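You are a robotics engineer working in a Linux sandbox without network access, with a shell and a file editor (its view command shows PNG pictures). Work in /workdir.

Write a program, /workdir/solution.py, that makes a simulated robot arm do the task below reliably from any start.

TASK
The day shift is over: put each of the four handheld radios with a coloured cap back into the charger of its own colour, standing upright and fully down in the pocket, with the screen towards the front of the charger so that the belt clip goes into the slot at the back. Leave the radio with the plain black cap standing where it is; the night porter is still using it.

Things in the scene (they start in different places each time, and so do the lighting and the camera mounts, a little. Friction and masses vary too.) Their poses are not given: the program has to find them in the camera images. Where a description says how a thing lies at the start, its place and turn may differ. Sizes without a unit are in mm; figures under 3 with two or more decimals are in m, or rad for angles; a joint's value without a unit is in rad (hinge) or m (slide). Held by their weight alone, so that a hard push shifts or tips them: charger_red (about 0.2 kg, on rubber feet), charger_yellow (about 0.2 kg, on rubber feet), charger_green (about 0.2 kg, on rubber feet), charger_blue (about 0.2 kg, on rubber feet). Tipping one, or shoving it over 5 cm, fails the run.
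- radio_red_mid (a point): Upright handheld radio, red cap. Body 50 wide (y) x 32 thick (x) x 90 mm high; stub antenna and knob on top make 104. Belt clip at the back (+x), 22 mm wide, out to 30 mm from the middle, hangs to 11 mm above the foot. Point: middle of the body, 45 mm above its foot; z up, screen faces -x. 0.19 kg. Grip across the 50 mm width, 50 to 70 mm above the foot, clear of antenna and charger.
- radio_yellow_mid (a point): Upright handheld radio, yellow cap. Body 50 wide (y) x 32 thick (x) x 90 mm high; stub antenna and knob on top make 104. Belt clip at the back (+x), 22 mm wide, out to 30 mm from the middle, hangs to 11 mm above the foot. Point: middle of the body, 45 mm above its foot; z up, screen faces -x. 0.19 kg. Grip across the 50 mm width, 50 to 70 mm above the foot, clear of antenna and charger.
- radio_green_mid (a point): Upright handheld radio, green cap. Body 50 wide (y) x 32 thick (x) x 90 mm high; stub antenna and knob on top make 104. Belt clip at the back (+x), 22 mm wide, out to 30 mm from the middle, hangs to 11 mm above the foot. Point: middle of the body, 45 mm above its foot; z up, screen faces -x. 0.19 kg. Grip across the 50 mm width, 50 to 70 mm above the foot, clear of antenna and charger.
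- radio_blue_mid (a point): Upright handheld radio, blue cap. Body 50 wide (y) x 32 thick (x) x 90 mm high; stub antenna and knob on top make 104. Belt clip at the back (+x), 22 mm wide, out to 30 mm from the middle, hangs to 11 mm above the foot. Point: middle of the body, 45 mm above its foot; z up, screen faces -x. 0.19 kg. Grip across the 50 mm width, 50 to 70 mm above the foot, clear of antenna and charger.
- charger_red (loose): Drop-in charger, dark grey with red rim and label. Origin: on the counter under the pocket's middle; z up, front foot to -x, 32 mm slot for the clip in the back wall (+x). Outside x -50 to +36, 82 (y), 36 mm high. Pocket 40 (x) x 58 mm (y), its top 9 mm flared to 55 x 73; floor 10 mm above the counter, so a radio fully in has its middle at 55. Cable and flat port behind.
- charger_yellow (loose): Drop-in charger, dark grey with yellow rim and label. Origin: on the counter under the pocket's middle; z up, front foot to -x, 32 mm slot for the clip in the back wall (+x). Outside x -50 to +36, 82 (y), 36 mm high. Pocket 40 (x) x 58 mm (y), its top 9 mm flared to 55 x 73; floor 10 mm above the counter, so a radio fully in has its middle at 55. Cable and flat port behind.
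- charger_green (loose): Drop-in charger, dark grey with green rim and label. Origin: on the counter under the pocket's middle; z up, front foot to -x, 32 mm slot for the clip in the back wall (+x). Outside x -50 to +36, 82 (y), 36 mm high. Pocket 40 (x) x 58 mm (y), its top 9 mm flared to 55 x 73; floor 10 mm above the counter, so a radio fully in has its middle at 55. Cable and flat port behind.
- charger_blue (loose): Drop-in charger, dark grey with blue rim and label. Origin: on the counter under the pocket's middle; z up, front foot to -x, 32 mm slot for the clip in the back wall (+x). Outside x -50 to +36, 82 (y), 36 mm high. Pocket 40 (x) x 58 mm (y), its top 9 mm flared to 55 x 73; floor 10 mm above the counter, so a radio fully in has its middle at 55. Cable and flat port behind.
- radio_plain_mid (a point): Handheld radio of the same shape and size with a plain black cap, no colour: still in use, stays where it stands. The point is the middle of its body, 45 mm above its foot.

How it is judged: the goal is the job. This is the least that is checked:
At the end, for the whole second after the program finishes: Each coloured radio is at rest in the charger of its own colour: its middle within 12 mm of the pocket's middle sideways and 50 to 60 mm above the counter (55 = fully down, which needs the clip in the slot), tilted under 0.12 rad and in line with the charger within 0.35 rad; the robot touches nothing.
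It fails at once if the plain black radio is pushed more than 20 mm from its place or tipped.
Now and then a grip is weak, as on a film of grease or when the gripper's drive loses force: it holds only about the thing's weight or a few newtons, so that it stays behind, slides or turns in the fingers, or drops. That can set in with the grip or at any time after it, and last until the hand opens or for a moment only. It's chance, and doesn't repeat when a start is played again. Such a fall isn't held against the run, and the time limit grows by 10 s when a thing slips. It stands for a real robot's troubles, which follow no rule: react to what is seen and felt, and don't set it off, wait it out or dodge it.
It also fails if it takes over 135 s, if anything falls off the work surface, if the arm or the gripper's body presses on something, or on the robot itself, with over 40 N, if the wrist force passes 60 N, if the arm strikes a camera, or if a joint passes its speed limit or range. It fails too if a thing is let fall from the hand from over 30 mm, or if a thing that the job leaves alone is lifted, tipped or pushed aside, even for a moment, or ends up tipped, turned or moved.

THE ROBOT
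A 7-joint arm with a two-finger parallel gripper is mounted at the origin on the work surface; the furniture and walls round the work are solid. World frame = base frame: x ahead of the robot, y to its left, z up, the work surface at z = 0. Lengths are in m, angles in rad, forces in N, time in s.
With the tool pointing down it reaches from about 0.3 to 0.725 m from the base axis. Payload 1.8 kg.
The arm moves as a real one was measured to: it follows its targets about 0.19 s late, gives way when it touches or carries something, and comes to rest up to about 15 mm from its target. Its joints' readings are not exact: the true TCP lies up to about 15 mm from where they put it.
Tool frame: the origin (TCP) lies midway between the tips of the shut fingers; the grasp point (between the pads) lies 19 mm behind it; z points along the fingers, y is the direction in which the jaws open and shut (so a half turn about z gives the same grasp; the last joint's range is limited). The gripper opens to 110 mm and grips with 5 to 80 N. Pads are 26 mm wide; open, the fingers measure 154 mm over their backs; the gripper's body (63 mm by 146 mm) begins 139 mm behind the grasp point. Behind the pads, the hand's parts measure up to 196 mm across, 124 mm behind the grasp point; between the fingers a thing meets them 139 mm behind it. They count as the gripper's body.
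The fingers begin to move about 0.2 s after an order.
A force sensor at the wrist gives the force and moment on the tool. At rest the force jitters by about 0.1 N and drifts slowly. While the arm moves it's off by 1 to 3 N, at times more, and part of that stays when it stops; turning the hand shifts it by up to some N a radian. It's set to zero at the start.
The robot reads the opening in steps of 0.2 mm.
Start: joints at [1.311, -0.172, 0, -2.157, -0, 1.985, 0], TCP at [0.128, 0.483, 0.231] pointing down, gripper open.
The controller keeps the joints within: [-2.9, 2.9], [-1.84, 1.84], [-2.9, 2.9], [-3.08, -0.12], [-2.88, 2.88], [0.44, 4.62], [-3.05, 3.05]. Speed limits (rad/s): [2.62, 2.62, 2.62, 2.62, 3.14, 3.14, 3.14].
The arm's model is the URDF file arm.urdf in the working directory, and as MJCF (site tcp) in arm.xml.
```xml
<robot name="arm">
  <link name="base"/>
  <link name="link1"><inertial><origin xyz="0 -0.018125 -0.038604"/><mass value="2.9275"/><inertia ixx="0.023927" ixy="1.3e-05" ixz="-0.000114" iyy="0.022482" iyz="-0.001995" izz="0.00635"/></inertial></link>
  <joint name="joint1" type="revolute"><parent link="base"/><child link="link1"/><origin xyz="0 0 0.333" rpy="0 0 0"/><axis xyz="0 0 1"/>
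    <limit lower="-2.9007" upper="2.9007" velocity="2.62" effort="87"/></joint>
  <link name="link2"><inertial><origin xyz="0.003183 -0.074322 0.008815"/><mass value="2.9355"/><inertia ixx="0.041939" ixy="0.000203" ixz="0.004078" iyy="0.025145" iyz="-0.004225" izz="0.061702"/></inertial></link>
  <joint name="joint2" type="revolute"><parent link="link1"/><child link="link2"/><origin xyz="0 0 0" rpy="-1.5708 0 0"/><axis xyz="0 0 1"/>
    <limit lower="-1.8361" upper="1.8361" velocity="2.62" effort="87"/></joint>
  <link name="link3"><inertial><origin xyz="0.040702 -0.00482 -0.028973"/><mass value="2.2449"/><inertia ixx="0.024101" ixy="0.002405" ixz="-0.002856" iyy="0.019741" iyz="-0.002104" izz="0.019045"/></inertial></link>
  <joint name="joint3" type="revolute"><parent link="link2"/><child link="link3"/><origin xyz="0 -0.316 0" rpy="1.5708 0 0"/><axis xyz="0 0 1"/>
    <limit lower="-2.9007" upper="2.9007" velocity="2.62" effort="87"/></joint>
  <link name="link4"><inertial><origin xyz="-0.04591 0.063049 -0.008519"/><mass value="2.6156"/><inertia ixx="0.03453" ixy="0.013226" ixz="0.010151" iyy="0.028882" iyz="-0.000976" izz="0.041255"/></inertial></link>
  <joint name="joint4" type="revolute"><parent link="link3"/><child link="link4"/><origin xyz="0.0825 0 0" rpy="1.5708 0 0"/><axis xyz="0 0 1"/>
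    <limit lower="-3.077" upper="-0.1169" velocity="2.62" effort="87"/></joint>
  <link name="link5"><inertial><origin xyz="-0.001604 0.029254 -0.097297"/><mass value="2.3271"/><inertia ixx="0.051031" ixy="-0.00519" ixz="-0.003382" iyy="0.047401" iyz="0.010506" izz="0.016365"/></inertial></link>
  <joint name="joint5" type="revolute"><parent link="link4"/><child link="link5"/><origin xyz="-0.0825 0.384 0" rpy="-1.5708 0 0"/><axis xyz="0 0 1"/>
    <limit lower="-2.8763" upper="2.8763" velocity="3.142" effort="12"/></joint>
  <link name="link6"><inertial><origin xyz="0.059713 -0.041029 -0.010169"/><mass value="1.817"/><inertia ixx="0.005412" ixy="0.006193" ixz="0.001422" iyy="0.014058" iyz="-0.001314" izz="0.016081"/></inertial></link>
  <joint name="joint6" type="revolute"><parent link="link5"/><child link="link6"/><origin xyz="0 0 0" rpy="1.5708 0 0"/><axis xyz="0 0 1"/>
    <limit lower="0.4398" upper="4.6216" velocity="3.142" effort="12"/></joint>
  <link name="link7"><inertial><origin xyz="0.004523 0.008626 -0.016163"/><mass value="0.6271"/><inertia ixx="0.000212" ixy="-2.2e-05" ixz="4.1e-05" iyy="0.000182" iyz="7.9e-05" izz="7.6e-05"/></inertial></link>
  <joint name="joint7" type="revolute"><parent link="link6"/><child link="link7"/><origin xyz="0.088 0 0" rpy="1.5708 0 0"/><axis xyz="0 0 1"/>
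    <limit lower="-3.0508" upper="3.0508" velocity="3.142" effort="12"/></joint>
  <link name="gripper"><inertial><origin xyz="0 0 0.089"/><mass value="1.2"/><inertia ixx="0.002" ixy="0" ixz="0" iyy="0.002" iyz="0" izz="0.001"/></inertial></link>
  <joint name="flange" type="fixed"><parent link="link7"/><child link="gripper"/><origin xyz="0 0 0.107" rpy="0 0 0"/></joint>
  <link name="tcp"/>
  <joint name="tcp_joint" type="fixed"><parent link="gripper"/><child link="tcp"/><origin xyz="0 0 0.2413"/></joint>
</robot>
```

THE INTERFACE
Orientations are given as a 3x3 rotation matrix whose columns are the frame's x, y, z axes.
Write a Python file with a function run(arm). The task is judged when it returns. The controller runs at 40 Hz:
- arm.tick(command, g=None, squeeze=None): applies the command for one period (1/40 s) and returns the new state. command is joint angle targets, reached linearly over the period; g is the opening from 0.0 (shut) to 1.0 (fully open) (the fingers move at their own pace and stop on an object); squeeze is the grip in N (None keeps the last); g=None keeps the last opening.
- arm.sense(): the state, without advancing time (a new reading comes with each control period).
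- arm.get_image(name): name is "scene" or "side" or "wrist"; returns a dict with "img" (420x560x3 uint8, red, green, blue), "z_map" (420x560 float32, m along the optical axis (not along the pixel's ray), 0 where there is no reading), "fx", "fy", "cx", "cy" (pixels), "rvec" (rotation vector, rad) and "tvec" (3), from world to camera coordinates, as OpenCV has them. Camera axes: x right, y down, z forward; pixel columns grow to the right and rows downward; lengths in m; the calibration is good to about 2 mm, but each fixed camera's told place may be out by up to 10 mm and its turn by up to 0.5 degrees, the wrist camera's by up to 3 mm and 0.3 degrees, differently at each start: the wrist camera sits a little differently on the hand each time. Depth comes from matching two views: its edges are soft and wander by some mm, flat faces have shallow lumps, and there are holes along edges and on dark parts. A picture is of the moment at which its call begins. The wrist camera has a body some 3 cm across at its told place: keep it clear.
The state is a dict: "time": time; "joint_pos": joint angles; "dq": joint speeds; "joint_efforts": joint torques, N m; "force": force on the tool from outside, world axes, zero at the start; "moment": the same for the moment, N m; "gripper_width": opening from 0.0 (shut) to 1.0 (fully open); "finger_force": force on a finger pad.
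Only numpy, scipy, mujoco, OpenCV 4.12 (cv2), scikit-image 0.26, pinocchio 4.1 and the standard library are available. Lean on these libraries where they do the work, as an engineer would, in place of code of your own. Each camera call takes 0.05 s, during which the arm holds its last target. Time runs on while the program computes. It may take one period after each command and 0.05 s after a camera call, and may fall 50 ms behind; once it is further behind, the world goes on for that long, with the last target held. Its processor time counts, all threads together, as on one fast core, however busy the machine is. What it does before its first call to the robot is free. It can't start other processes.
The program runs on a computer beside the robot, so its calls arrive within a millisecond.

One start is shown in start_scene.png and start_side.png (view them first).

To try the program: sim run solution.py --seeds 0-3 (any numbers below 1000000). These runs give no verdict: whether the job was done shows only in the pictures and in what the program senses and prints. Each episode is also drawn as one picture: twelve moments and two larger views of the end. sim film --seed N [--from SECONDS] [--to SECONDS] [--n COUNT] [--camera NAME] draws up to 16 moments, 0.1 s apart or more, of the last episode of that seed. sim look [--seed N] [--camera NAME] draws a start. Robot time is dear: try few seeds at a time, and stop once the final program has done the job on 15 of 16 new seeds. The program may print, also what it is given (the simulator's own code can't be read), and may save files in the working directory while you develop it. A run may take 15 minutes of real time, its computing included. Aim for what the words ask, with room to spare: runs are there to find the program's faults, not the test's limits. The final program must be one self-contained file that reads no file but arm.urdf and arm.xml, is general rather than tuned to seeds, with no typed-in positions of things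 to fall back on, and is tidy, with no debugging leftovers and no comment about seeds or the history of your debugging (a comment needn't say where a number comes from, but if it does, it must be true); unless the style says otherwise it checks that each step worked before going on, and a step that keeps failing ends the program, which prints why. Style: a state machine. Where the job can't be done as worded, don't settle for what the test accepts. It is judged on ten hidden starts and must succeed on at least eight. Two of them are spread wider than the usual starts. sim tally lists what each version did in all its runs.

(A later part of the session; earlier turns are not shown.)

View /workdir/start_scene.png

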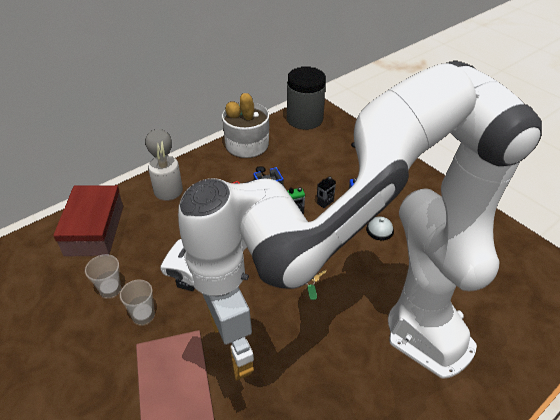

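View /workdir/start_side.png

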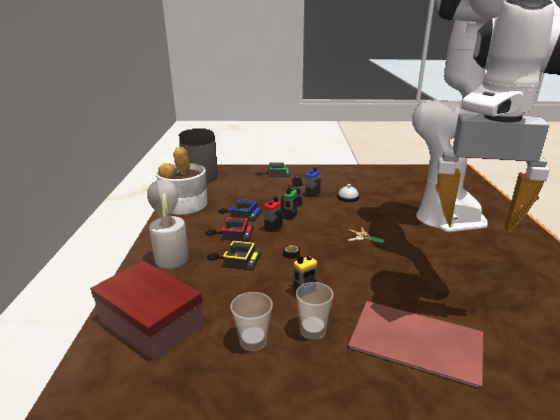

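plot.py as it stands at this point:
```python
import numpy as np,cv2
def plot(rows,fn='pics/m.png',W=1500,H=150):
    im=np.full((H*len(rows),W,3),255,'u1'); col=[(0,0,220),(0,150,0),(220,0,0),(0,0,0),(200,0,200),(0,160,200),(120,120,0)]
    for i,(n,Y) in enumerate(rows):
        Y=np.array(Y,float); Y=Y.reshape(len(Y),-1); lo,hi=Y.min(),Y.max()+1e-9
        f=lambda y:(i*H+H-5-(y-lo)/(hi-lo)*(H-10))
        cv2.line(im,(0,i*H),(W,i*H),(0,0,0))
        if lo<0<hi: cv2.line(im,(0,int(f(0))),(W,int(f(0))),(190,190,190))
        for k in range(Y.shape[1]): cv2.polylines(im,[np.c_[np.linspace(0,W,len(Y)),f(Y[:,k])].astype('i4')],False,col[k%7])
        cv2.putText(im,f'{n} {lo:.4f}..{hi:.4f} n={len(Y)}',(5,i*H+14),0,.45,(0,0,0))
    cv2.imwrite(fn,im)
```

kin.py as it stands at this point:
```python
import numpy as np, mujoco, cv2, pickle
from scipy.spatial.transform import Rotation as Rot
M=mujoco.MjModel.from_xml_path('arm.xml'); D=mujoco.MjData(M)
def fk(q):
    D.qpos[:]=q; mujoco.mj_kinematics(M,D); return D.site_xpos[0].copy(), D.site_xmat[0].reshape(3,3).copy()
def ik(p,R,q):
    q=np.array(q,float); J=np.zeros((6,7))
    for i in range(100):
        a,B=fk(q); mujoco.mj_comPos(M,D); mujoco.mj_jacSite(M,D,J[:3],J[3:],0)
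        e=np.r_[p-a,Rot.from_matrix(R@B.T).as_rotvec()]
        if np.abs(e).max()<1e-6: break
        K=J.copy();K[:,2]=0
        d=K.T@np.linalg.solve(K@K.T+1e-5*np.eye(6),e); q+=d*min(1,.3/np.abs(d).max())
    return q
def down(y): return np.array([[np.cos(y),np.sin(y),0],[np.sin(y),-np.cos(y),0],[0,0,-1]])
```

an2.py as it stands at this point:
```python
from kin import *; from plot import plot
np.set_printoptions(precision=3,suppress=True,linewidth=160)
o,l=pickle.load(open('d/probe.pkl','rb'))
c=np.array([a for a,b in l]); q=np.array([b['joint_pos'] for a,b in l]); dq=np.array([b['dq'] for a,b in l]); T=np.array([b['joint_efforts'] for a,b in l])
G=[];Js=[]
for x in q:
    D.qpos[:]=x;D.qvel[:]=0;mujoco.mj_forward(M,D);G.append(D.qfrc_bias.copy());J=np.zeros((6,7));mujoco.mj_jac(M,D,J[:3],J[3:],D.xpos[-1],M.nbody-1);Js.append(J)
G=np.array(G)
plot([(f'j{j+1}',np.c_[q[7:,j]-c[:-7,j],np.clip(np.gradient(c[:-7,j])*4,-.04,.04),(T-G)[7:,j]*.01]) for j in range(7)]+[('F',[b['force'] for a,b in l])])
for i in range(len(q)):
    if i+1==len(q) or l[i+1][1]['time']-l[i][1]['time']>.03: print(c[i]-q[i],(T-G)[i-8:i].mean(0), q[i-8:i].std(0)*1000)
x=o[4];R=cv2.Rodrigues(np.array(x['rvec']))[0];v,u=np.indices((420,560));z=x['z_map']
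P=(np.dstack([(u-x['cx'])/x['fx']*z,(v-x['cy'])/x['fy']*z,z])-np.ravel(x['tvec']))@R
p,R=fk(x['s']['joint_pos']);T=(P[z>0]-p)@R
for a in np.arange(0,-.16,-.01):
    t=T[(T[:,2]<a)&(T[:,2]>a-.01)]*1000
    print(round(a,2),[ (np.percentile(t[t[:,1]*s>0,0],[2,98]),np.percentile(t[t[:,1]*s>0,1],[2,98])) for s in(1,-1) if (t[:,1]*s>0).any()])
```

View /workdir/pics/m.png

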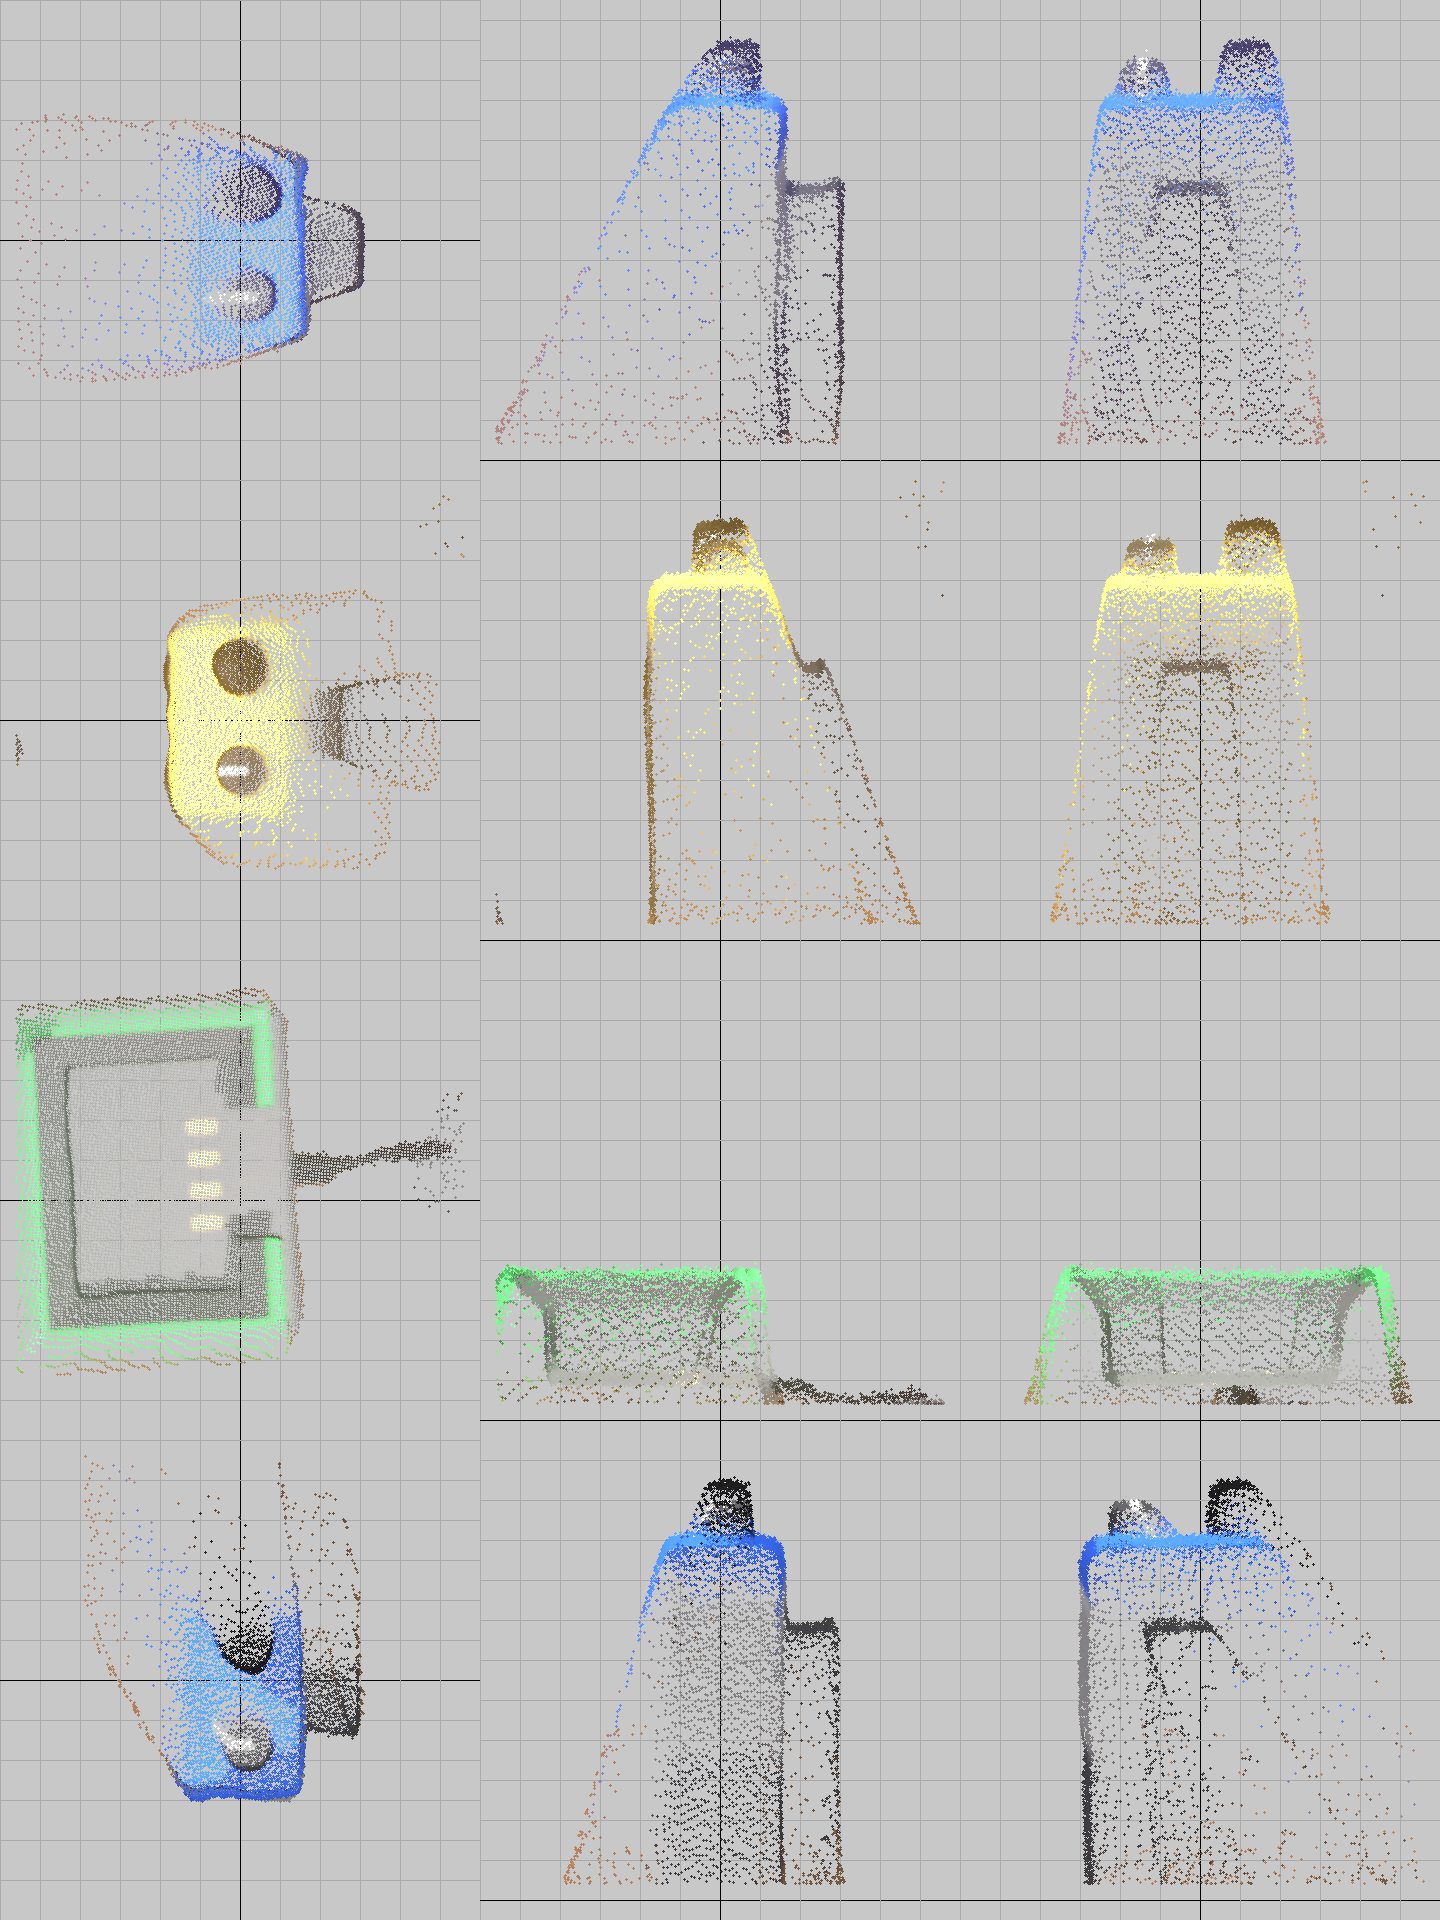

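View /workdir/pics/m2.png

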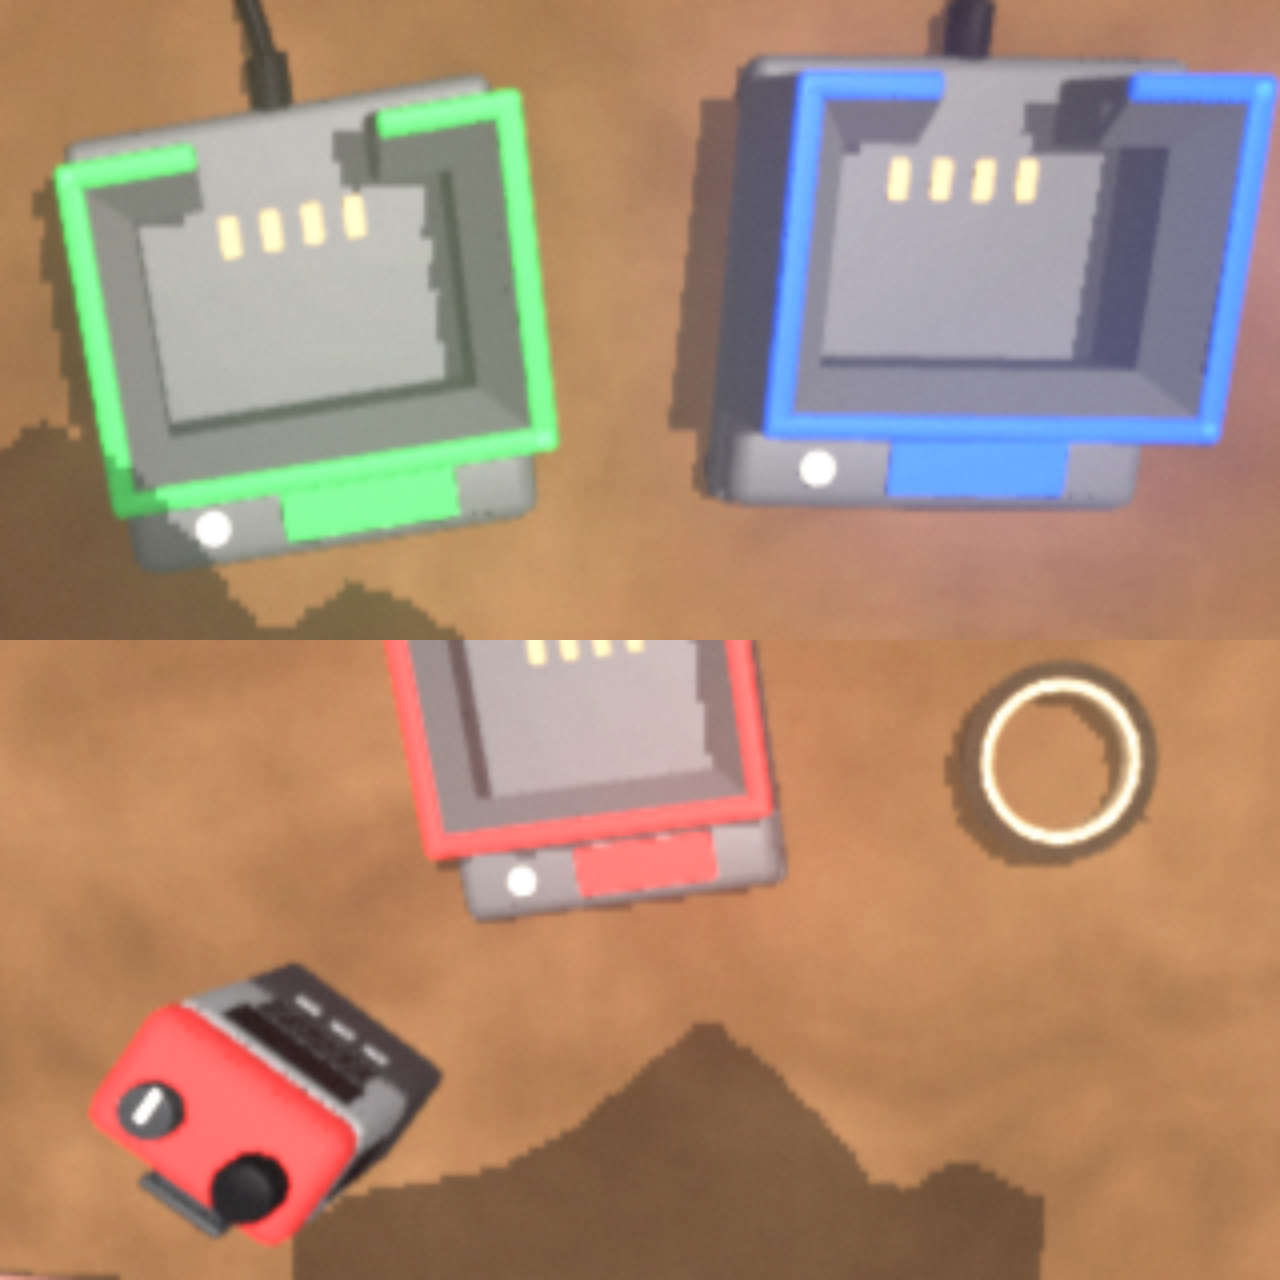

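```bash
cd /workdir; cat > part_head.py <<'E'
"""Put the four colour-capped radios back into their chargers.

The wrist camera finds everything. Each picture is levelled on the counter, which takes out most
of the error in the joint readings, and every grasp and insertion is aimed from a close look taken
just before it. `Job` is the state machine; `Robot` moves the arm; `View` reads a picture.
Poses are 4x4 matrices. A radio's frame is at the middle of its foot, clip to +x, cap to +z.
"""
import itertools
import os

import cv2
import mujoco
import numpy as np
from scipy import ndimage
from scipy.interpolate import CubicSpline
from scipy.optimize import least_squares
from scipy.spatial.transform import Rotation
from skimage.graph import route_through_array

E
cat > part_robot.py <<'E'
# Arm. Stiffness, damping and friction were fitted to logged joint torques.
DT = 1 / 40
Q_LOW = np.array([-2.8, -1.7, -2.8, -2.9, -2.75, 0.6, -2.92])
Q_HIGH = np.array([2.8, 1.7, 2.8, -0.3, 2.75, 4.45, 2.92])
Q_SPEED = np.array([1.4, 1.2, 1.2, 1.4, 1.6, 1.6, 2.0])
JOINT_STIFFNESS = np.diag([40., 30, 50, 25, 35, 25, 10])
JOINT_DAMPING = np.diag([4., 6, 5, 5, 3, 2, 1])
FLANGE_STIFFNESS = np.diag([400., 400, 400, 15, 15, 15])
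FLANGE_DAMPING = np.diag([37., 37, 37, 2, 2, 2])
JOINT_FRICTION = np.array([0.6, 1.0, 0.7, 1.0, 0.5, 0.6, 0.4])
COMMAND_LEAD = 0.075
MAX_OPENING = 0.110
FORCE_GUARD = 25.0


class StepFailed(Exception):
    """A step did not do what it should."""


def pose(position=(0, 0, 0), rotation=np.eye(3)):
    T = np.eye(4)
    T[:3, :3], T[:3, 3] = rotation, position
    return T


def turn(axis, angle):
    return pose(rotation=Rotation.from_euler(axis, angle).as_matrix())


def upright(xy, yaw, z=0.0):
    return pose((xy[0], xy[1], z)) @ turn("z", yaw)


def raised(T, height):
    return pose((0, 0, height)) @ T


def inverse(T):
    return pose(-T[:3, :3].T @ T[:3, 3], T[:3, :3].T)


def apply(T, points):
    return points @ T[:3, :3].T + T[:3, 3]


def yaw_of(T):
    return np.arctan2(T[1, 0] - T[0, 1], T[0, 0] + T[1, 1])


def tilt_of(T):
    return np.arccos(np.clip(T[2, 2], -1, 1))


def pose_error(goal, now):
    spin = cv2.Rodrigues(goal[:3, :3] @ now[:3, :3].T)[0].ravel()
    return np.r_[goal[:3, 3] - now[:3, 3], spin]


DOWN = turn("x", np.pi)


class Robot:
    """Kinematics, and a servo that makes up for the arm's lag and friction."""

    def __init__(self, arm):
        self.model = mujoco.MjModel.from_xml_path("arm.xml")
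        self.data = mujoco.MjData(self.model)
        self.arm = arm
        self.state = arm.sense()
        self.target = self.q
        self.trim = np.zeros(7)
        self.opening, self.squeeze = MAX_OPENING, 20.0

    @property
    def q(self):
        return np.array(self.state["joint_pos"])

    @property
    def width(self):
        return self.state["gripper_width"] * MAX_OPENING

    @property
    def force(self):
        return np.array(self.state["force"])

    def tcp(self, q=None):
        self.data.qpos[:] = self.q if q is None else q
        mujoco.mj_kinematics(self.model, self.data)
        return pose(self.data.site_xpos[0], self.data.site_xmat[0].reshape(3, 3))

    def jacobian(self, point):
        """At the joint angles last given to tcp()."""
        J = np.zeros((6, 7))
        mujoco.mj_comPos(self.model, self.data)
        mujoco.mj_jac(self.model, self.data, J[:3], J[3:], point, self.model.nbody - 1)
        return J

    def solve(self, goal, seed):
        """Joint angles near the seed that reach the goal within the limits, or None."""
        q = np.clip(seed, Q_LOW, Q_HIGH)
        for _ in range(40):
            now = self.tcp(q)
            error = pose_error(goal, now)
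            if np.abs(error).max() < 5e-5:
                return q
            J = self.jacobian(now[:3, 3].copy())
            for _ in range(2):
                step = J.T @ np.linalg.solve(J @ J.T + 1e-5 * np.eye(6), error)
                J[:, ((q >= Q_HIGH) & (step > 0)) | ((q <= Q_LOW) & (step < 0))] = 0
            q = np.clip(q + step * min(1, 0.3 / (np.abs(step).max() + 1e-12)), Q_LOW, Q_HIGH)
        return None

    def posture(self, goal):
        """An elbow-up posture for the goal, clear of the joint limits, or None."""
        azimuth = np.arctan2(goal[1, 3], goal[0, 3])
        roll = (azimuth - yaw_of(goal @ DOWN) + np.pi) % (2 * np.pi) - np.pi
        swing = np.sign(roll) * max(abs(roll) - 2.6, 0)
        seed = np.array([azimuth - swing, 0.1, swing, -2.1, 0, 2.2, roll])
        return self.solve(goal, seed)

    def step(self, at_rest=None, reference=None):
        """One control period along reference(time) -> (angles, speeds, accelerations)."""
        now = self.arm.sense()
        if reference is None:
            wanted, (q, speed, acceleration) = self.target, (self.target, np.zeros(7), np.zeros(7))
        else:
            wanted = reference(now["time"])[0]
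            q, speed, acceleration = reference(now["time"] + COMMAND_LEAD)
        error = wanted - now["joint_pos"]
        self.tcp(q)
        J = self.jacobian(self.data.xpos[-1].copy())
        mujoco.mj_crb(self.model, self.data)
        torque = np.zeros(7)
        mujoco.mj_mulM(self.model, self.data, torque, acceleration)
        torque += (JOINT_DAMPING + J.T @ FLANGE_DAMPING @ J) @ speed
        torque += JOINT_FRICTION * np.clip(FF * np.tanh(speed / 0.01) + FE * np.tanh(error / E0), -1.3, 1.3)
        ahead = np.linalg.solve(JOINT_STIFFNESS + J.T @ FLANGE_STIFFNESS @ J, torque)
        self.trim = np.clip(self.trim + KI * DT * np.clip(error, -0.01, 0.01), -0.04, 0.04)
        command = np.clip(q + ahead + self.trim + KP * error, Q_LOW - 0.08, Q_HIGH + 0.08)
        self.state = self.arm.tick(command, self.opening / MAX_OPENING, self.squeeze)

    def follow(self, waypoints, speed, stop=None):
        """Run smoothly through joint waypoints. Returns False if stop() cut the move short."""
        waypoints = np.array(waypoints)
        points = np.array([self.tcp(q)[:3, 3] for q in waypoints])
        spans = np.maximum(np.linalg.norm(np.diff(points, axis=0), axis=1) / speed,
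                           (np.abs(np.diff(waypoints, axis=0)) / Q_SPEED).max(axis=1)) + 1e-5
        path = CubicSpline(np.r_[0, np.cumsum(spans)] / spans.sum(), waypoints)
        ramp = np.clip(np.sqrt(spans.sum() * 0.6), 0.15, 0.6)
        cruise = max(spans.sum(), ramp)
        clock = np.linspace(0, cruise + ramp, 60)
        rate = np.sin(np.pi / 2 * np.clip(np.minimum(clock, clock[::-1]) / ramp, 0, 1)) ** 2
        progress = np.r_[0, np.cumsum(rate[1:] + rate[:-1])]
        curve = CubicSpline(clock, path(progress / progress[-1]), bc_type="clamped")
        start = self.arm.sense()["time"] + COMMAND_LEAD

        def reference(time):
            time = np.clip(time - start, 0, clock[-1])
            return curve(time), curve(time, 1), curve(time, 2)

        while self.state["time"] < start + clock[-1]:
            self.step(reference=reference)
            pressed = np.linalg.norm(self.force) > FORCE_GUARD
            if pressed or (stop and stop()):
                self.target = reference(self.state["time"] + (0 if pressed else DT))[0]
                return False
        self.target = waypoints[-1]
        return True

    def move(self, goal, speed, via=None, final=None, stop=None):
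        """Take the TCP to the goal, straight or along the points via, ending in posture final."""
        if final is None:
            final = self.solve(goal, self.target)
        if final is None:
            raise StepFailed("a pose is out of reach")
        if via is None:
            via = np.linspace(self.tcp(self.target)[:3, 3], goal[:3, 3], 12)
        waypoints = [self.target]
        for point, seed in zip(via[1:-1], np.linspace(self.target, final, len(via))[1:-1]):
            q = self.solve(pose(point, self.tcp(seed)[:3, :3]), seed)
            if q is not None:
                waypoints.append(q)
        return self.follow(waypoints + [final], speed, stop)

    def settle(self, tolerance=0.001, timeout=0.8):
        """Hold until the TCP is still and on its target."""
        goal = self.tcp(self.target)
        for _ in range(int(timeout / DT)):
            self.step()
            error = pose_error(goal, self.tcp())
            if (np.linalg.norm(error[:3]) < tolerance and np.linalg.norm(error[3:]) < 10 * tolerance
                    and np.abs(self.state["dq"]).max() < 0.02):
                break

    def grip(self, opening, squeeze):
        """Order an opening and wait for the fingers to come to rest."""
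        self.opening, self.squeeze = opening, squeeze
        widths = []
        while len(widths) < 80 and (len(widths) < 14 or np.ptp(widths[-4:]) > 0.0003):
            self.step()
            widths.append(self.width)
E
cat > sur.py <<'E'
exec(open('part_head.py').read()+open('part_robot.py').read())
from plot import plot
class Fake:
    def __init__(s,fs=1,dl=.055):
        s.m=mujoco.MjModel.from_xml_path('arm.xml');s.m.opt.gravity[:]=0;s.m.opt.timestep=.0025;s.m.opt.noslip_iterations=3;s.m.dof_frictionloss[:]=np.array([.6,1,.9,1,.6,.6,.4])*fs
        s.d=mujoco.MjData(s.m);s.d.qpos[:]=[1.311,-.172,0,-2.157,0,1.985,0];s.buf=[s.d.qpos.copy()]*int(dl/.0025);s.c=s.d.qpos.copy();s.load=0;s.log=[]
    def sense(s): return dict(time=s.d.time,joint_pos=s.d.qpos.copy(),dq=s.d.qvel.copy(),force=np.zeros(3),gripper_width=1)
    def tick(s,c,g=None,sq=None):
        J=np.zeros((6,7))
        for i in range(10):
            s.buf.append(s.c+(c-s.c)*(i+1)/10);u=s.buf.pop(0);mujoco.mj_step1(s.m,s.d);mujoco.mj_jac(s.m,s.d,J[:3],J[3:],s.d.xpos[-1].copy(),s.m.nbody-1)
            s.d.qfrc_applied[:]=(JOINT_STIFFNESS+J.T@FLANGE_STIFFNESS@J)@(u-s.d.qpos)-(JOINT_DAMPING+J.T@FLANGE_DAMPING@J)@s.d.qvel+s.d.qfrc_bias+np.array([0,.5,0,-.38,0,0,0])-J[2]*s.load;mujoco.mj_step2(s.m,s.d)
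        s.c=c.copy();s.log.append(np.r_[s.d.site_xpos[0],s.d.qvel]);return s.sense()
def trial(fs,dl=.055):
    a=Fake(fs,dl);r=Robot(a);E=[];L=[];ts=[]
    for xy,y in(((.45,.2),1.),((.62,-.1),0),((.45,-.2),2.6),((.6,.3),.3)):
        G=upright(xy,y,.135)@DOWN;r.move(G,.4,final=r.posture(G));t=a.d.time;r.settle();ts.append(a.d.time-t);E.append(pose_error(G,r.tcp()))
        G=pose((.004,-.003,0))@G;r.move(G,.1);t=a.d.time;r.settle();ts.append(a.d.time-t);E.append(pose_error(G,r.tcp()))
        n=len(a.log);r.move(raised(G,-.09),.12);r.settle();E.append(pose_error(raised(G,-.09),r.tcp()));a.load=1.9-a.load;r.move(G,.15);L.append(np.abs(np.array(a.log[n:])[:,:2]-G[:2,3]).max())
    E=np.array(E);return np.round([np.linalg.norm(E[:,:3],axis=1).max()*1e3,np.linalg.norm(E[:,3:],axis=1).max()*1e3,max(L)*1e3,np.mean(ts),a.d.time],2)
for FF,FE,E0,KI,KP in[(0,0,1,0,0),(.8,0,1,3,.5),(.8,.5,.002,2,.3),(.8,.8,.002,2,0),(.8,.8,.003,3,.3),(.8,.6,.001,2,.3),(.8,.9,.002,1,.5),(.6,.7,.002,3,.8),(.9,.4,.001,4,.5)]:
    print(FF,FE,E0,KI,KP,trial(1),trial(.7),trial(1.3),trial(1,.075))
r=Robot(Fake())
for rr in(.35,.45,.6,.7):
  for y in(2.5,2.8,3.0,3.14,-3.1):
    q=r.posture(upright((rr,0),y,.05)@DOWN);print(rr,y,None if q is None else q.round(2))
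E
python3 sur.py
```

```text
0 0 1 0 0 [ 9.08 26.88  8.98  0.8  31.8 ] [ 6.79 19.65  6.98  0.8  31.8 ] [11.72 34.15 11.58  0.8  31.8 ] [ 9.08 26.88  8.98  0.8  31.8 ]
0.8 0 1 3 0.5 [ 1.39  4.44  3.58  0.12 23.28] [ 0.76  2.59  1.84  0.03 22.5 ] [ 3.34 11.92  3.53  0.43 26.5 ] [ 3.92 17.44  3.85  0.73 29.8 ]
0.8 0.5 0.002 2 0.3 [ 1.71  5.43  3.53  0.72 31.05] [ 1.05  4.12  3.98  0.44 26.4 ] [ 2.21  6.35  3.1   0.66 28.35] [ 2.76 13.27  3.96  0.8  31.03]
0.8 0.8 0.002 2 0 [ 1.24  3.41  3.88  0.5  28.53] [ 1.03  4.63  4.62  0.29 25.13] [ 1.94  6.98  4.61  0.48 29.23] [ 2.11 11.54  4.63  0.76 30.38]
0.8 0.8 0.003 3 0.3 [ 1.36  4.38  4.21  0.54 29.38] [ 0.99  2.85  5.53  0.23 24.68] [ 1.66  6.15  3.89  0.69 30.03] [ 1.29  8.72  5.17  0.52 28.  ]
0.8 0.6 0.001 2 0.3 [ 1.36  4.96  3.8   0.59 28.48] [ 0.98  2.31  4.59  0.16 24.1 ] [ 2.33  6.98  4.39  0.73 31.2 ] [ 2.38 10.1   5.11  0.66 29.65]
0.8 0.9 0.002 1 0.5 [ 1.45  4.37  4.77  0.44 27.38] [ 1.    3.04  4.97  0.29 25.68] [ 1.4   6.62  5.27  0.44 28.93] [ 2.87  5.77  5.5   0.71 28.75]
0.6 0.7 0.002 3 0.8 [ 0.99  5.91  5.94  0.38 26.3 ] [ 0.99  3.48  5.91  0.42 26.18] [ 1.95  5.11  4.82  0.7  30.85] [ 1.41  6.55  8.23  0.58 28.45]
0.9 0.4 0.001 4 0.5 [ 1.    3.8   3.86  0.5  26.8 ] [ 1.15  2.94  4.78  0.33 25.48] [ 3.06  6.95  4.22  0.49 28.55] [ 1.1   6.44  4.34  0.6  28.38]
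0.35 2.5 [-0.   -0.36 -0.   -2.86 -0.    2.5  -2.5 ]
0.35 2.8 [ 0.18 -0.36 -0.2  -2.86 -0.12  2.5  -2.72]
0.35 3.0 [ 0.35 -0.38 -0.4  -2.86 -0.24  2.49 -2.83]
0.35 3.14 [ 0.46 -0.4  -0.52 -2.85 -0.32  2.48 -2.91]
0.35 -3.1 [-0.44 -0.39  0.5  -2.85  0.3   2.48  2.88]
0.45 2.5 [-0.   -0.06 -0.   -2.55 -0.    2.49 -2.5 ]
0.45 2.8 [ 0.2  -0.06 -0.2  -2.55 -0.02  2.49 -2.79]
0.45 3.0 [ 0.84 -0.09 -0.85 -2.55 -0.11  2.49 -2.92]
0.45 3.14 [-1.86  0.21  1.83 -2.54 -0.33  2.46 -2.9 ]
0.45 -3.1 [ 1.83  0.23 -1.81 -2.54  0.36  2.45  2.84]
0.6 2.5 [-0.    0.32 -0.   -2.02  0.    2.34 -2.5 ]
0.6 2.8 [ 0.18  0.33 -0.19 -2.02  0.09  2.34 -2.86]
0.6 3.0 [-0.31  0.34  0.32 -2.01 -0.15  2.33 -2.9 ]
0.6 3.14 [-0.63  0.41  0.66 -2.01 -0.33  2.3  -2.92]
0.6 -3.1 [ 0.62  0.4  -0.66 -2.01  0.33  2.31  2.88]
0.7 2.5 [ 0.    0.61 -0.   -1.56 -0.    2.17 -2.5 ]
0.7 2.8 [ 0.15  0.61 -0.18 -1.56  0.13  2.16 -2.87]
0.7 3.0 [-0.17  0.62  0.2  -1.56 -0.14  2.16 -2.92]
0.7 3.14 [-0.44  0.68  0.55 -1.55 -0.4   2.12 -2.92]
0.7 -3.1 [ 0.36  0.66 -0.45 -1.55  0.32  2.14  2.92]
```

```bash
cd /workdir; python3 - <<'E'
s=open('part_robot.py').read()
s=s.replace("JOINT_FRICTION * np.clip(FF * np.tanh(speed / 0.01) + FE * np.tanh(error / E0), -1.3, 1.3)","JOINT_FRICTION * (0.8 * np.tanh(speed / 0.01) + 0.25 * np.tanh(error / 0.002))")
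s=s.replace("KI * DT","3.0 * DT").replace("KP * error","0.3 * error").replace("def step(self, at_rest=None, reference=None)","def step(self, reference=None)")
s=s.replace("0.6, -2.92]","0.6, -2.96]").replace("4.45, 2.92]","4.45, 2.96]").replace("Q_LOW - 0.08, Q_HIGH + 0.08","Q_LOW - 0.06, Q_HIGH + 0.06").replace("FORCE_GUARD = 25.0","FORCE_GUARD = 18.0").replace("-2.8, -2.9, -2.75","-2.8, -2.95, -2.75")
a=s.index("        swing = np.sign");b=s.index("    def step(")
s=s[:a]+'''        seeds = [(0, roll)]
        if abs(roll) > 2.8:  # swing the elbow out to spare the last joint
            seeds += itertools.product((-1.2, -0.5, 0.5, 1.2), (-2.8, 2.8))
        found = [self.solve(goal, np.array([azimuth - swing, 0.1, swing, -2.1, 0, 2.2, last]))
                 for swing, last in seeds]
        return min((q for q in found if q is not None), key=awkwardness, default=None)

'''+s[b:]
s=s.replace('''DOWN = turn("x", np.pi)
''','''def awkwardness(q):
    """How far a posture is from a plain one with room in every joint."""
    if q is None:
        return np.inf
    cramped = np.maximum(0.15 - np.minimum(q - Q_LOW, Q_HIGH - q), 0)
    return abs(q[2]) + 0.5 * abs(q[4]) + 8 * cramped.sum()


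DOWN = turn("x", np.pi)
''')
s=s.replace('''        while self.state["time"] < start + clock[-1]:
            self.step(reference=reference)
            pressed = np.linalg.norm(self.force) > FORCE_GUARD
            if pressed or (stop and stop()):
                self.target = reference(self.state["time"] + (0 if pressed else DT))[0]
                return False
''','''        limit = max(FORCE_GUARD, np.linalg.norm(self.force) + 5)
        while self.state["time"] < start + clock[-1]:
            self.step(reference)
            if np.linalg.norm(self.force) > limit:
                self.target = self.q
                raise StepFailed("the hand ran into something")
            if stop and stop():
                self.target = np.clip(self.q + 0.1 * np.array(self.state["dq"]), Q_LOW, Q_HIGH)
                return False
''')
open('part_robot.py','w').write(s)
E
cat > part_see.py <<'E'


# Shapes. Boxes are (lowest corner, highest corner).
COLOURS = ("red", "yellow", "green", "blue")
RADIO_BOXES = np.array([[(-.016, -.025, 0), (.016, .025, .090)],       # body
                        [(.016, -.011, .011), (.030, .011, .068)],     # belt clip
                        [(-.004, .007, .090), (.008, .019, .104)],     # antenna
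                        [(-.003, -.0185, .090), (.007, -.0075, .100)]])  # knob
CAP_BOTTOM, CAP_TOP = 0.077, 0.090
POCKET_FLOOR, RIM_HEIGHT = 0.010, 0.0355
RIM_LINE = np.array([(.0297, .016), (.0297, .0387), (-.0297, .0387),
                     (-.0297, -.0387), (.0297, -.0387), (.0297, -.016)])
CHARGER_BOX = np.array([[(-.050, -.041, 0), (.036, .041, .036)]])


def box_distance(boxes, points):
    """Signed distance from each point to the nearest box."""
    beyond = np.abs(points - boxes.mean(1)[:, None]) - (boxes[:, 1] - boxes[:, 0])[:, None] / 2
    outside = np.maximum(beyond, 0)
    return (np.sqrt(np.einsum("bpi,bpi->bp", outside, outside))
            + np.minimum(beyond.max(2), 0)).min(0)


def box_corners(boxes):
    return np.array([corner for box in boxes for corner in itertools.product(*box.T)])


def box_skin(boxes, pitch):
    """Points on the outer faces of the boxes, and their normals."""
    points, normals = [], []
    for box, axis, side in itertools.product(boxes, range(3), range(2)):
        ticks = [np.linspace(a, b, 2 * max(round((b - a) / pitch), 1) + 1)[1::2] for a, b in box.T]
        ticks[axis] = [box[side, axis]]
        face = list(itertools.product(*ticks))
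        points += face
        normals += [np.eye(3)[axis] * (2 * side - 1)] * len(face)
    points, normals = np.array(points), np.array(normals)
    outer = box_distance(boxes, points + 0.001 * normals) > 0
    return points[outer], normals[outer]


RADIO_SKIN, RADIO_NORMALS = box_skin(RADIO_BOXES, 0.004)
RIM_SAMPLES = np.vstack([np.linspace(a, b, round(np.linalg.norm(b - a) / 0.004))
                         for a, b in zip(RIM_LINE, RIM_LINE[1:])])


def radio_distance(radio, points):
    return box_distance(RADIO_BOXES, apply(inverse(radio), points))


def rim_distance(points):
    """Distance in the plane from each point to the middle line of a charger's rim."""
    start, edge = RIM_LINE[:-1, None], np.diff(RIM_LINE, axis=0)[:, None]
    along = np.clip(((points - start) * edge).sum(2) / (edge ** 2).sum(2), 0, 1)
    return np.linalg.norm(points - start - along[..., None] * edge, axis=2).min(0)


def thinned(points, count):
    return points[::len(points) // count + 1]


def colour_masks(image):
    hue, saturation, value = cv2.split(cv2.cvtColor(image, cv2.COLOR_RGB2HSV))
    return {"red": ((hue < 7) | (hue > 170)) & (saturation > 90) & (value > 70),
            "yellow": (hue > 20) & (hue < 38) & (value > 90)
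                      & (saturation > np.where(value > 235, 30, 110)),
            "green": (hue > 45) & (hue < 85) & (saturation > 70) & (value > 60),
            "blue": (hue > 95) & (hue < 125) & (saturation > 110) & (value > 70)}


def fit_counter(points):
    """Unit normal of the counter and a point on it, by consensus and then least squares."""
    points = thinned(points[np.abs(points[:, 2]) < 0.04], 1500)
    if len(points) < 100:
        raise StepFailed("the counter is not in view")
    A, z = np.c_[points[:, :2], np.ones(len(points))], points[:, 2]
    picks = np.random.default_rng(0).integers(len(points), size=(60, 3))
    planes = (np.linalg.pinv(A[picks]) @ z[picks][..., None])[..., 0]
    plane = planes[(np.abs(planes @ A.T - z) < 0.002).sum(1).argmax()]
    for _ in range(3):
        flat = np.abs(A @ plane - z) < 0.002
        plane = np.linalg.lstsq(A[flat], z[flat], rcond=None)[0]
    normal = np.r_[-plane[:2], 1]
    return normal / np.linalg.norm(normal), points[flat].mean(0)


class View:
    """A wrist picture as points in a frame levelled on the counter, with the hand masked out."""

    def __init__(self, shot, tcp, width, camera_shift):
        self.depth = depth = shot["z_map"]
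        self.focal = np.array([shot["fx"], shot["fy"]])
        self.centre = np.array([shot["cx"], shot["cy"]])
        camera = inverse(pose(np.ravel(shot["tvec"]), cv2.Rodrigues(np.array(shot["rvec"]))[0]))
        camera[:3, 3] += camera_shift * tcp[:3, 1]
        rows, columns = np.indices(depth.shape, dtype=np.float32)
        local = cv2.merge([(columns - np.float32(shot["cx"])) / np.float32(shot["fx"]) * depth,
                           (rows - np.float32(shot["cy"])) / np.float32(shot["fy"]) * depth, depth])

        self.in_tool = cv2.transform(local, (inverse(tcp) @ camera)[:3])
        x, y, z = cv2.split(self.in_tool)
        hand = (depth > 0) & ((z < -0.1) | (z < 0.004) & (np.abs(x) < 0.017)
                              & (np.abs(y) > width / 2 - 0.002) & (np.abs(y) < width / 2 + 0.04))
        self.seen = (depth > 0) & (cv2.dilate(hand.view(np.uint8), np.ones((5, 5))) == 0)
        window = np.ones((3, 3))
        jump = cv2.dilate(depth, window) - cv2.erode(np.where(depth > 0, depth, np.float32(9)), window)
        self.sharp = self.seen & (jump < 11 * depth / shot["fx"])  # not smeared over an edge

        normal, on_counter = fit_counter(apply(camera, local[::6, ::6][self.sharp[::6, ::6]]))
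        self.lean = Rotation.from_rotvec(np.cross(normal, (0, 0, 1))).as_matrix()
        self.lift = normal @ (tcp[:3, 3] - on_counter) - tcp[2, 3]
        self.hand = self.levelled(tcp)
        self.camera = self.hand @ inverse(tcp) @ camera
        self.points = cv2.transform(local, self.camera[:3])
        self.height = self.points[..., 2]
        self.things = self.points[self.sharp & (self.height > 0.007)].astype(float)
        self.colours = colour_masks(shot["img"])

    def levelled(self, told):
        """The hand's pose over the counter, from its pose by the joint readings."""
        return pose(told[:3, 3] + (0, 0, self.lift), self.lean @ told[:3, :3])

    def told(self, levelled):
        return pose(levelled[:3, 3] - (0, 0, self.lift), self.lean.T @ levelled[:3, :3])

    def finger_offset(self):
        """Where this picture puts the middle between the open fingers, along the tool's y."""
        x, y, z = self.in_tool[self.depth > 0].T
        face = (np.abs(x) < 0.006) & (z > -0.07) & (z < -0.02)
        sides = [y[face & (np.abs(y - side * MAX_OPENING / 2) < 0.009)] for side in (-1, 1)]
        return np.mean([np.median(side) for side in sides]) if min(map(len, sides)) > 20 else 0.0

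    def blobs(self, mask):
        """The pixels of each sizeable patch of the mask."""
        count, labels, stats, _ = cv2.connectedComponentsWithStats(
            cv2.dilate(mask.view(np.uint8), np.ones((7, 7))))
        patches = [mask & (labels == i) for i in range(1, count) if stats[i, 4] > 250]
        return [patch for patch in patches if patch.sum() > 60]

    def radio_score(self, colour, radio):
        """How well the picture bears out a radio at this pose: 1 at best."""
        to_camera = inverse(self.camera) @ radio
        skin = apply(to_camera, RADIO_SKIN)
        facing = -np.einsum("pi,pi->p", RADIO_NORMALS @ to_camera[:3, :3].T, skin) / skin[:, 2]
        u, v = np.rint(skin[:, :2] / skin[:, 2:] * self.focal + self.centre).astype(int).T
        inside = (facing > 0.1) & (u >= 0) & (v >= 0) & (u < self.depth.shape[1]) & (v < len(self.depth))
        u, v, weight = u[inside], v[inside], facing[inside]
        behind = (self.depth[v, u] - skin[inside, 2]) * weight
        on_cap = (RADIO_SKIN[inside, 2] > CAP_BOTTOM) & (RADIO_SKIN[inside, 2] <= CAP_TOP)
        agrees = (np.abs(behind) < 0.003) & (on_cap == self.colours[colour][v, u])
        verdict = (agrees - 1.0 * (behind > 0.005)) * self.seen[v, u]
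        return verdict @ weight / facing[facing > 0.1].sum()

    def fit_radio(self, colour, guess):
        """Refine a radio's pose on the depth points round it. Returns (score, pose)."""
        middle = guess @ pose((0, 0, 0.06))
        near = self.things[np.abs(self.things - middle[:3, 3]).max(1) < 0.08]
        near = thinned(near, 2500)

        def moved(x):
            return middle @ pose(x[:3], cv2.Rodrigues(x[3:] / 0.03)[0]) @ pose((0, 0, -0.06))

        x = np.zeros(6)
        for reach, scale in ((0.016, 0.003), (0.005, 0.001)):
            points = thinned(near[np.abs(radio_distance(moved(x), near)) < reach], 450)
            if len(points) < 40:
                return -1.0, guess
            x = least_squares(lambda x: np.r_[radio_distance(moved(x), points), 0.3 * x], x,
                              loss="cauchy", f_scale=scale, x_scale=0.005, ftol=3e-3, max_nfev=12).x
        return self.radio_score(colour, moved(x)), moved(x)

    def best_radio(self, colour, guesses):
        return max((self.fit_radio(colour, guess) for guess in guesses),
                   key=lambda fit: fit[0], default=(-1.0, None))

    def caps(self, colour, charger):
        """Cap-sized patches of the colour that are not part of its charger."""
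        mask = self.colours[colour] & self.sharp & (self.height > 0.012) & (self.height < 0.14)
        if charger is not None:
            points = apply(inverse(charger), self.points[mask])
            mask[mask] = (box_distance(CHARGER_BOX, points) > 0.012) | (points[:, 2] > 0.04)
        patches = [self.points[patch] for patch in self.blobs(mask)]
        return [cap for cap in patches if 0.015 < np.ptp(cap, axis=0).max() < 0.075]

    def find_standing_radio(self, colour, charger):
        guesses = []
        for cap in self.caps(colour, charger):
            top = np.percentile(cap[:, 2], 75)
            if top > 0.075:
                xy, (a, b), angle = cv2.minAreaRect(np.ascontiguousarray(cap[:, :2]))
                yaw = np.radians(angle) + (a > b) * np.pi / 2
                guesses += [upright(xy, yaw + flip, top - CAP_TOP) for flip in (0, np.pi)]
        return self.best_radio(colour, guesses)

    def find_fallen_radio(self, colour, charger):
        """Try all ways a radio could lie or lean round each cap, and refine the likeliest."""
        guesses = []
        for cap in self.caps(colour, charger):
            middle = cap.mean(0)
            near = thinned(self.things[np.linalg.norm(self.things - middle, axis=1) < 0.1], 200)
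            ranked = []
            for heading, tilt, roll in itertools.product(range(0, 360, 20), (30, 60, 90), range(0, 360, 90)):
                R = Rotation.from_euler("ZYZ", (heading, tilt, roll), degrees=True).as_matrix()
                inset = np.abs(R[2]) @ (0.016, 0.025, 0.006)
                guess = pose(middle - (0, 0, 0.7 * inset), R) @ pose((0, 0, -0.084))
                if guess[2, 3] > -0.005:
                    ranked.append((np.minimum(np.abs(radio_distance(guess, near)), 0.01).sum(), guess))
            guesses += [guess for _, guess in sorted(ranked, key=lambda entry: entry[0])[:5]]
        score, radio = self.best_radio(colour, guesses)
        if radio is None:
            return score, radio
        return self.best_radio(colour, [radio @ turn("z", k * np.pi / 2) for k in range(4)])

    def rim_mask(self, colour):
        return self.colours[colour] & self.seen & (self.height > 0.024) & (self.height < 0.043)

    def on_rim_plane(self, mask):
        eye = self.camera[:3, 3]
        rays = self.points[mask] - eye
        return eye[:2] + rays[:, :2] * (RIM_HEIGHT - eye[2]) / rays[:, 2:]

    def fit_charger(self, colour, guess):
        """Refine a charger's pose on its coloured rim. Returns (share of the rim seen, pose)."""
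        rim = self.on_rim_plane(self.rim_mask(colour))
        rim = thinned(rim[np.linalg.norm(rim - guess[:2, 3], axis=1) < 0.075], 500)
        if len(rim) < 40:
            return 0.0, guess

        def local(x):
            c, s = np.cos(x[2]), np.sin(x[2])
            return (rim - x[:2]) @ np.array([[c, -s], [s, c]])

        x = np.r_[guess[:2, 3], yaw_of(guess)]
        for scale in (0.008, 0.0025):
            x = least_squares(lambda x: rim_distance(local(x)), x, loss="cauchy", f_scale=scale,
                              x_scale=(0.005, 0.005, 0.1), ftol=1e-4, max_nfev=20).x
        covered = np.linalg.norm(RIM_SAMPLES[:, None] - local(x), axis=2).min(1) < 0.003
        return covered.mean() * (rim_distance(local(x)) < 0.004).mean(), upright(x, x[2])

    def find_charger(self, colour):
        fits = []
        for patch in self.blobs(self.rim_mask(colour)):
            xy, (a, b), angle = cv2.minAreaRect(self.on_rim_plane(patch).astype(np.float32))
            if 0.045 < min(a, b) and 0.07 < max(a, b) < 0.11:
                yaw = np.radians(angle) + (a > b) * np.pi / 2
                fits += [self.fit_charger(colour, upright(xy, yaw + flip)) for flip in (0, np.pi)]
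        return max(fits, key=lambda fit: fit[0], default=(0.0, None))
E
cat > t1.py <<'E'
exec(''.join(open(f'part_{n}.py').read() for n in('head','robot','see')))
import pickle,time
from kin import fk
np.set_printoptions(precision=4,suppress=True,linewidth=160)
o,l=pickle.load(open('d/probe.pkl','rb'))
for x in o[2:]:
    p,R=fk(x['s']['joint_pos']);t=time.time();v=View(x,pose(p,R),.11,0);print('view',time.time()-t,v.lift,v.finger_offset())
    for c in COLOURS:
        t=time.time();s,T=v.find_charger(c)
        if T is not None:print('  ch',c,round(s,2),T[:3,3],round(yaw_of(T),3),round(time.time()-t,3))
        t=time.time();s,T=v.find_standing_radio(c,T)
        if T is not None:print('  ra',c,round(s,2),round(v.fit_radio(c,T@turn('z',np.pi))[0],2),T[:3,3],apply(T,np.array([0,0,.062])),round(yaw_of(T),3),round(tilt_of(T),3),round(time.time()-t,3))
T=v.in_tool[v.depth>0]; d=v.depth
jump = cv2.dilate(d,np.ones((3,3))) - cv2.erode(np.where(d > 0, d, np.float32(9)), np.ones((3,3)))
T=v.in_tool[(d>0)&(jump<.003)]
for a in np.arange(0,-.14,-.01):
    t=T[(T[:,2]<a)&(T[:,2]>a-.01)&(T[:,1]<0)]*1000
    if len(t):print(round(a,2),np.percentile(t[:,1],[.5,99.5]))
E
OMP_NUM_THREADS=1 python3 t1.py
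```

```text
view 0.0290374755859375 -0.006511866896500296 -0.0018652305
view 0.011768341064453125 -0.006524421458654811 -0.0018262248
  ch red 1.0 [0.5217 0.333  0.    ] 0.144 0.015
  ra red 0.62 0.23 [ 0.4294  0.407  -0.0004] [0.4303 0.4062 0.0616] 2.467 0.019 0.047
  ra blue 0.55 0.36 [ 0.4652  0.1068 -0.0001] [0.4667 0.1062 0.0618] 1.315 0.026 0.041
view 0.004369258880615234 -0.006348272822583989 -0.0018822532
  ra yellow 0.44 0.13 [ 0.5083 -0.046  -0.0004] [ 0.5088 -0.0458  0.0616] 2.163 0.008 0.048
  ch green 0.7 [ 0.5998 -0.1175  0.    ] 0.179 0.018
  ra blue 0.66 0.38 [ 0.4696  0.1041 -0.0003] [0.4697 0.1032 0.0617] 1.294 0.014 0.041
view 0.004506349563598633 -0.006475787950511569 -0.0018311664
  ra yellow 0.63 0.27 [ 0.5106 -0.0485 -0.0002] [ 0.5106 -0.0492  0.0618] 2.172 0.011 0.042
  ra green 0.07 -0.07 [ 0.3299 -0.3398 -0.0003] [ 0.3214 -0.344   0.0609] -1.409 0.155 0.039
view 0.00532841682434082 -0.005814068462274391 -0.0019667372
  ra yellow 0.57 0.25 [ 0.5091 -0.0456 -0.0003] [ 0.51   -0.0465  0.0617] 2.206 0.019 0.046
  ra blue 0.44 0.18 [ 0.4717  0.102  -0.0022] [0.4711 0.1012 0.0598] 1.301 0.017 0.05
view 0.0047681331634521484 -0.006559800374827951 -0.0018420406
  ra yellow 0.57 0.28 [ 0.5098 -0.0456 -0.0003] [ 0.5107 -0.046   0.0617] 2.185 0.015 0.044
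  ch green 1.0 [ 0.6017 -0.117   0.    ] 0.18 0.015
  ch blue 1.0 [ 0.612  -0.2408  0.    ] 0.005 0.017
  ra blue 0.3 0.33 [ 0.472   0.1026 -0.0007] [0.4712 0.1018 0.0613] -1.81 0.017 0.054
view 0.004227876663208008 -0.0064746367131156835 -0.0018826611
  ra blue 0.56 0.42 [ 0.4699  0.1055 -0.0003] [0.4701 0.1049 0.0617] 1.247 0.01 0.053
view 0.0056536197662353516 -0.005838238756129904 -0.0017847251
  ra yellow 0.1 -0.1 [ 0.5139 -0.0379 -0.0008] [ 0.5123 -0.038   0.0612] -1.525 0.025 0.048
  ra blue 0.58 0.27 [ 0.4681  0.1023 -0.0004] [0.4679 0.1021 0.0616] 1.292 0.004 0.048
view 0.003991842269897461 -0.005614917629631927 -0.0018390771
  ra yellow -0.03 -0.18 [ 0.5291 -0.0468  0.0018] [ 0.5235 -0.0388  0.063 ] -1.53 0.157 0.034
  ra blue 0.58 0.24 [ 0.4724  0.1053 -0.0004] [0.4724 0.1052 0.0616] 1.297 0.002 0.04
0.0 [-61.4332 -57.2492]
-0.01 [-65.2434 -57.3064]
-0.02 [-69.1763 -57.131 ]
-0.03 [-74.8359 -56.693 ]
-0.04 [-78.1343 -56.3903]
-0.05 [-81.7251 -56.4732]
-0.06 [-85.1168 -56.3628]
-0.07 [-88.5578 -56.0152]
-0.08 [-93.8101 -56.0392]
-0.09 [-91.977  -56.2951]
-0.1 [-92.0467 -56.3824]
-0.11 [-87.0973 -56.2666]
-0.12 [-79.295  -56.6374]
-0.13 [-74.8433 -68.0369]
```

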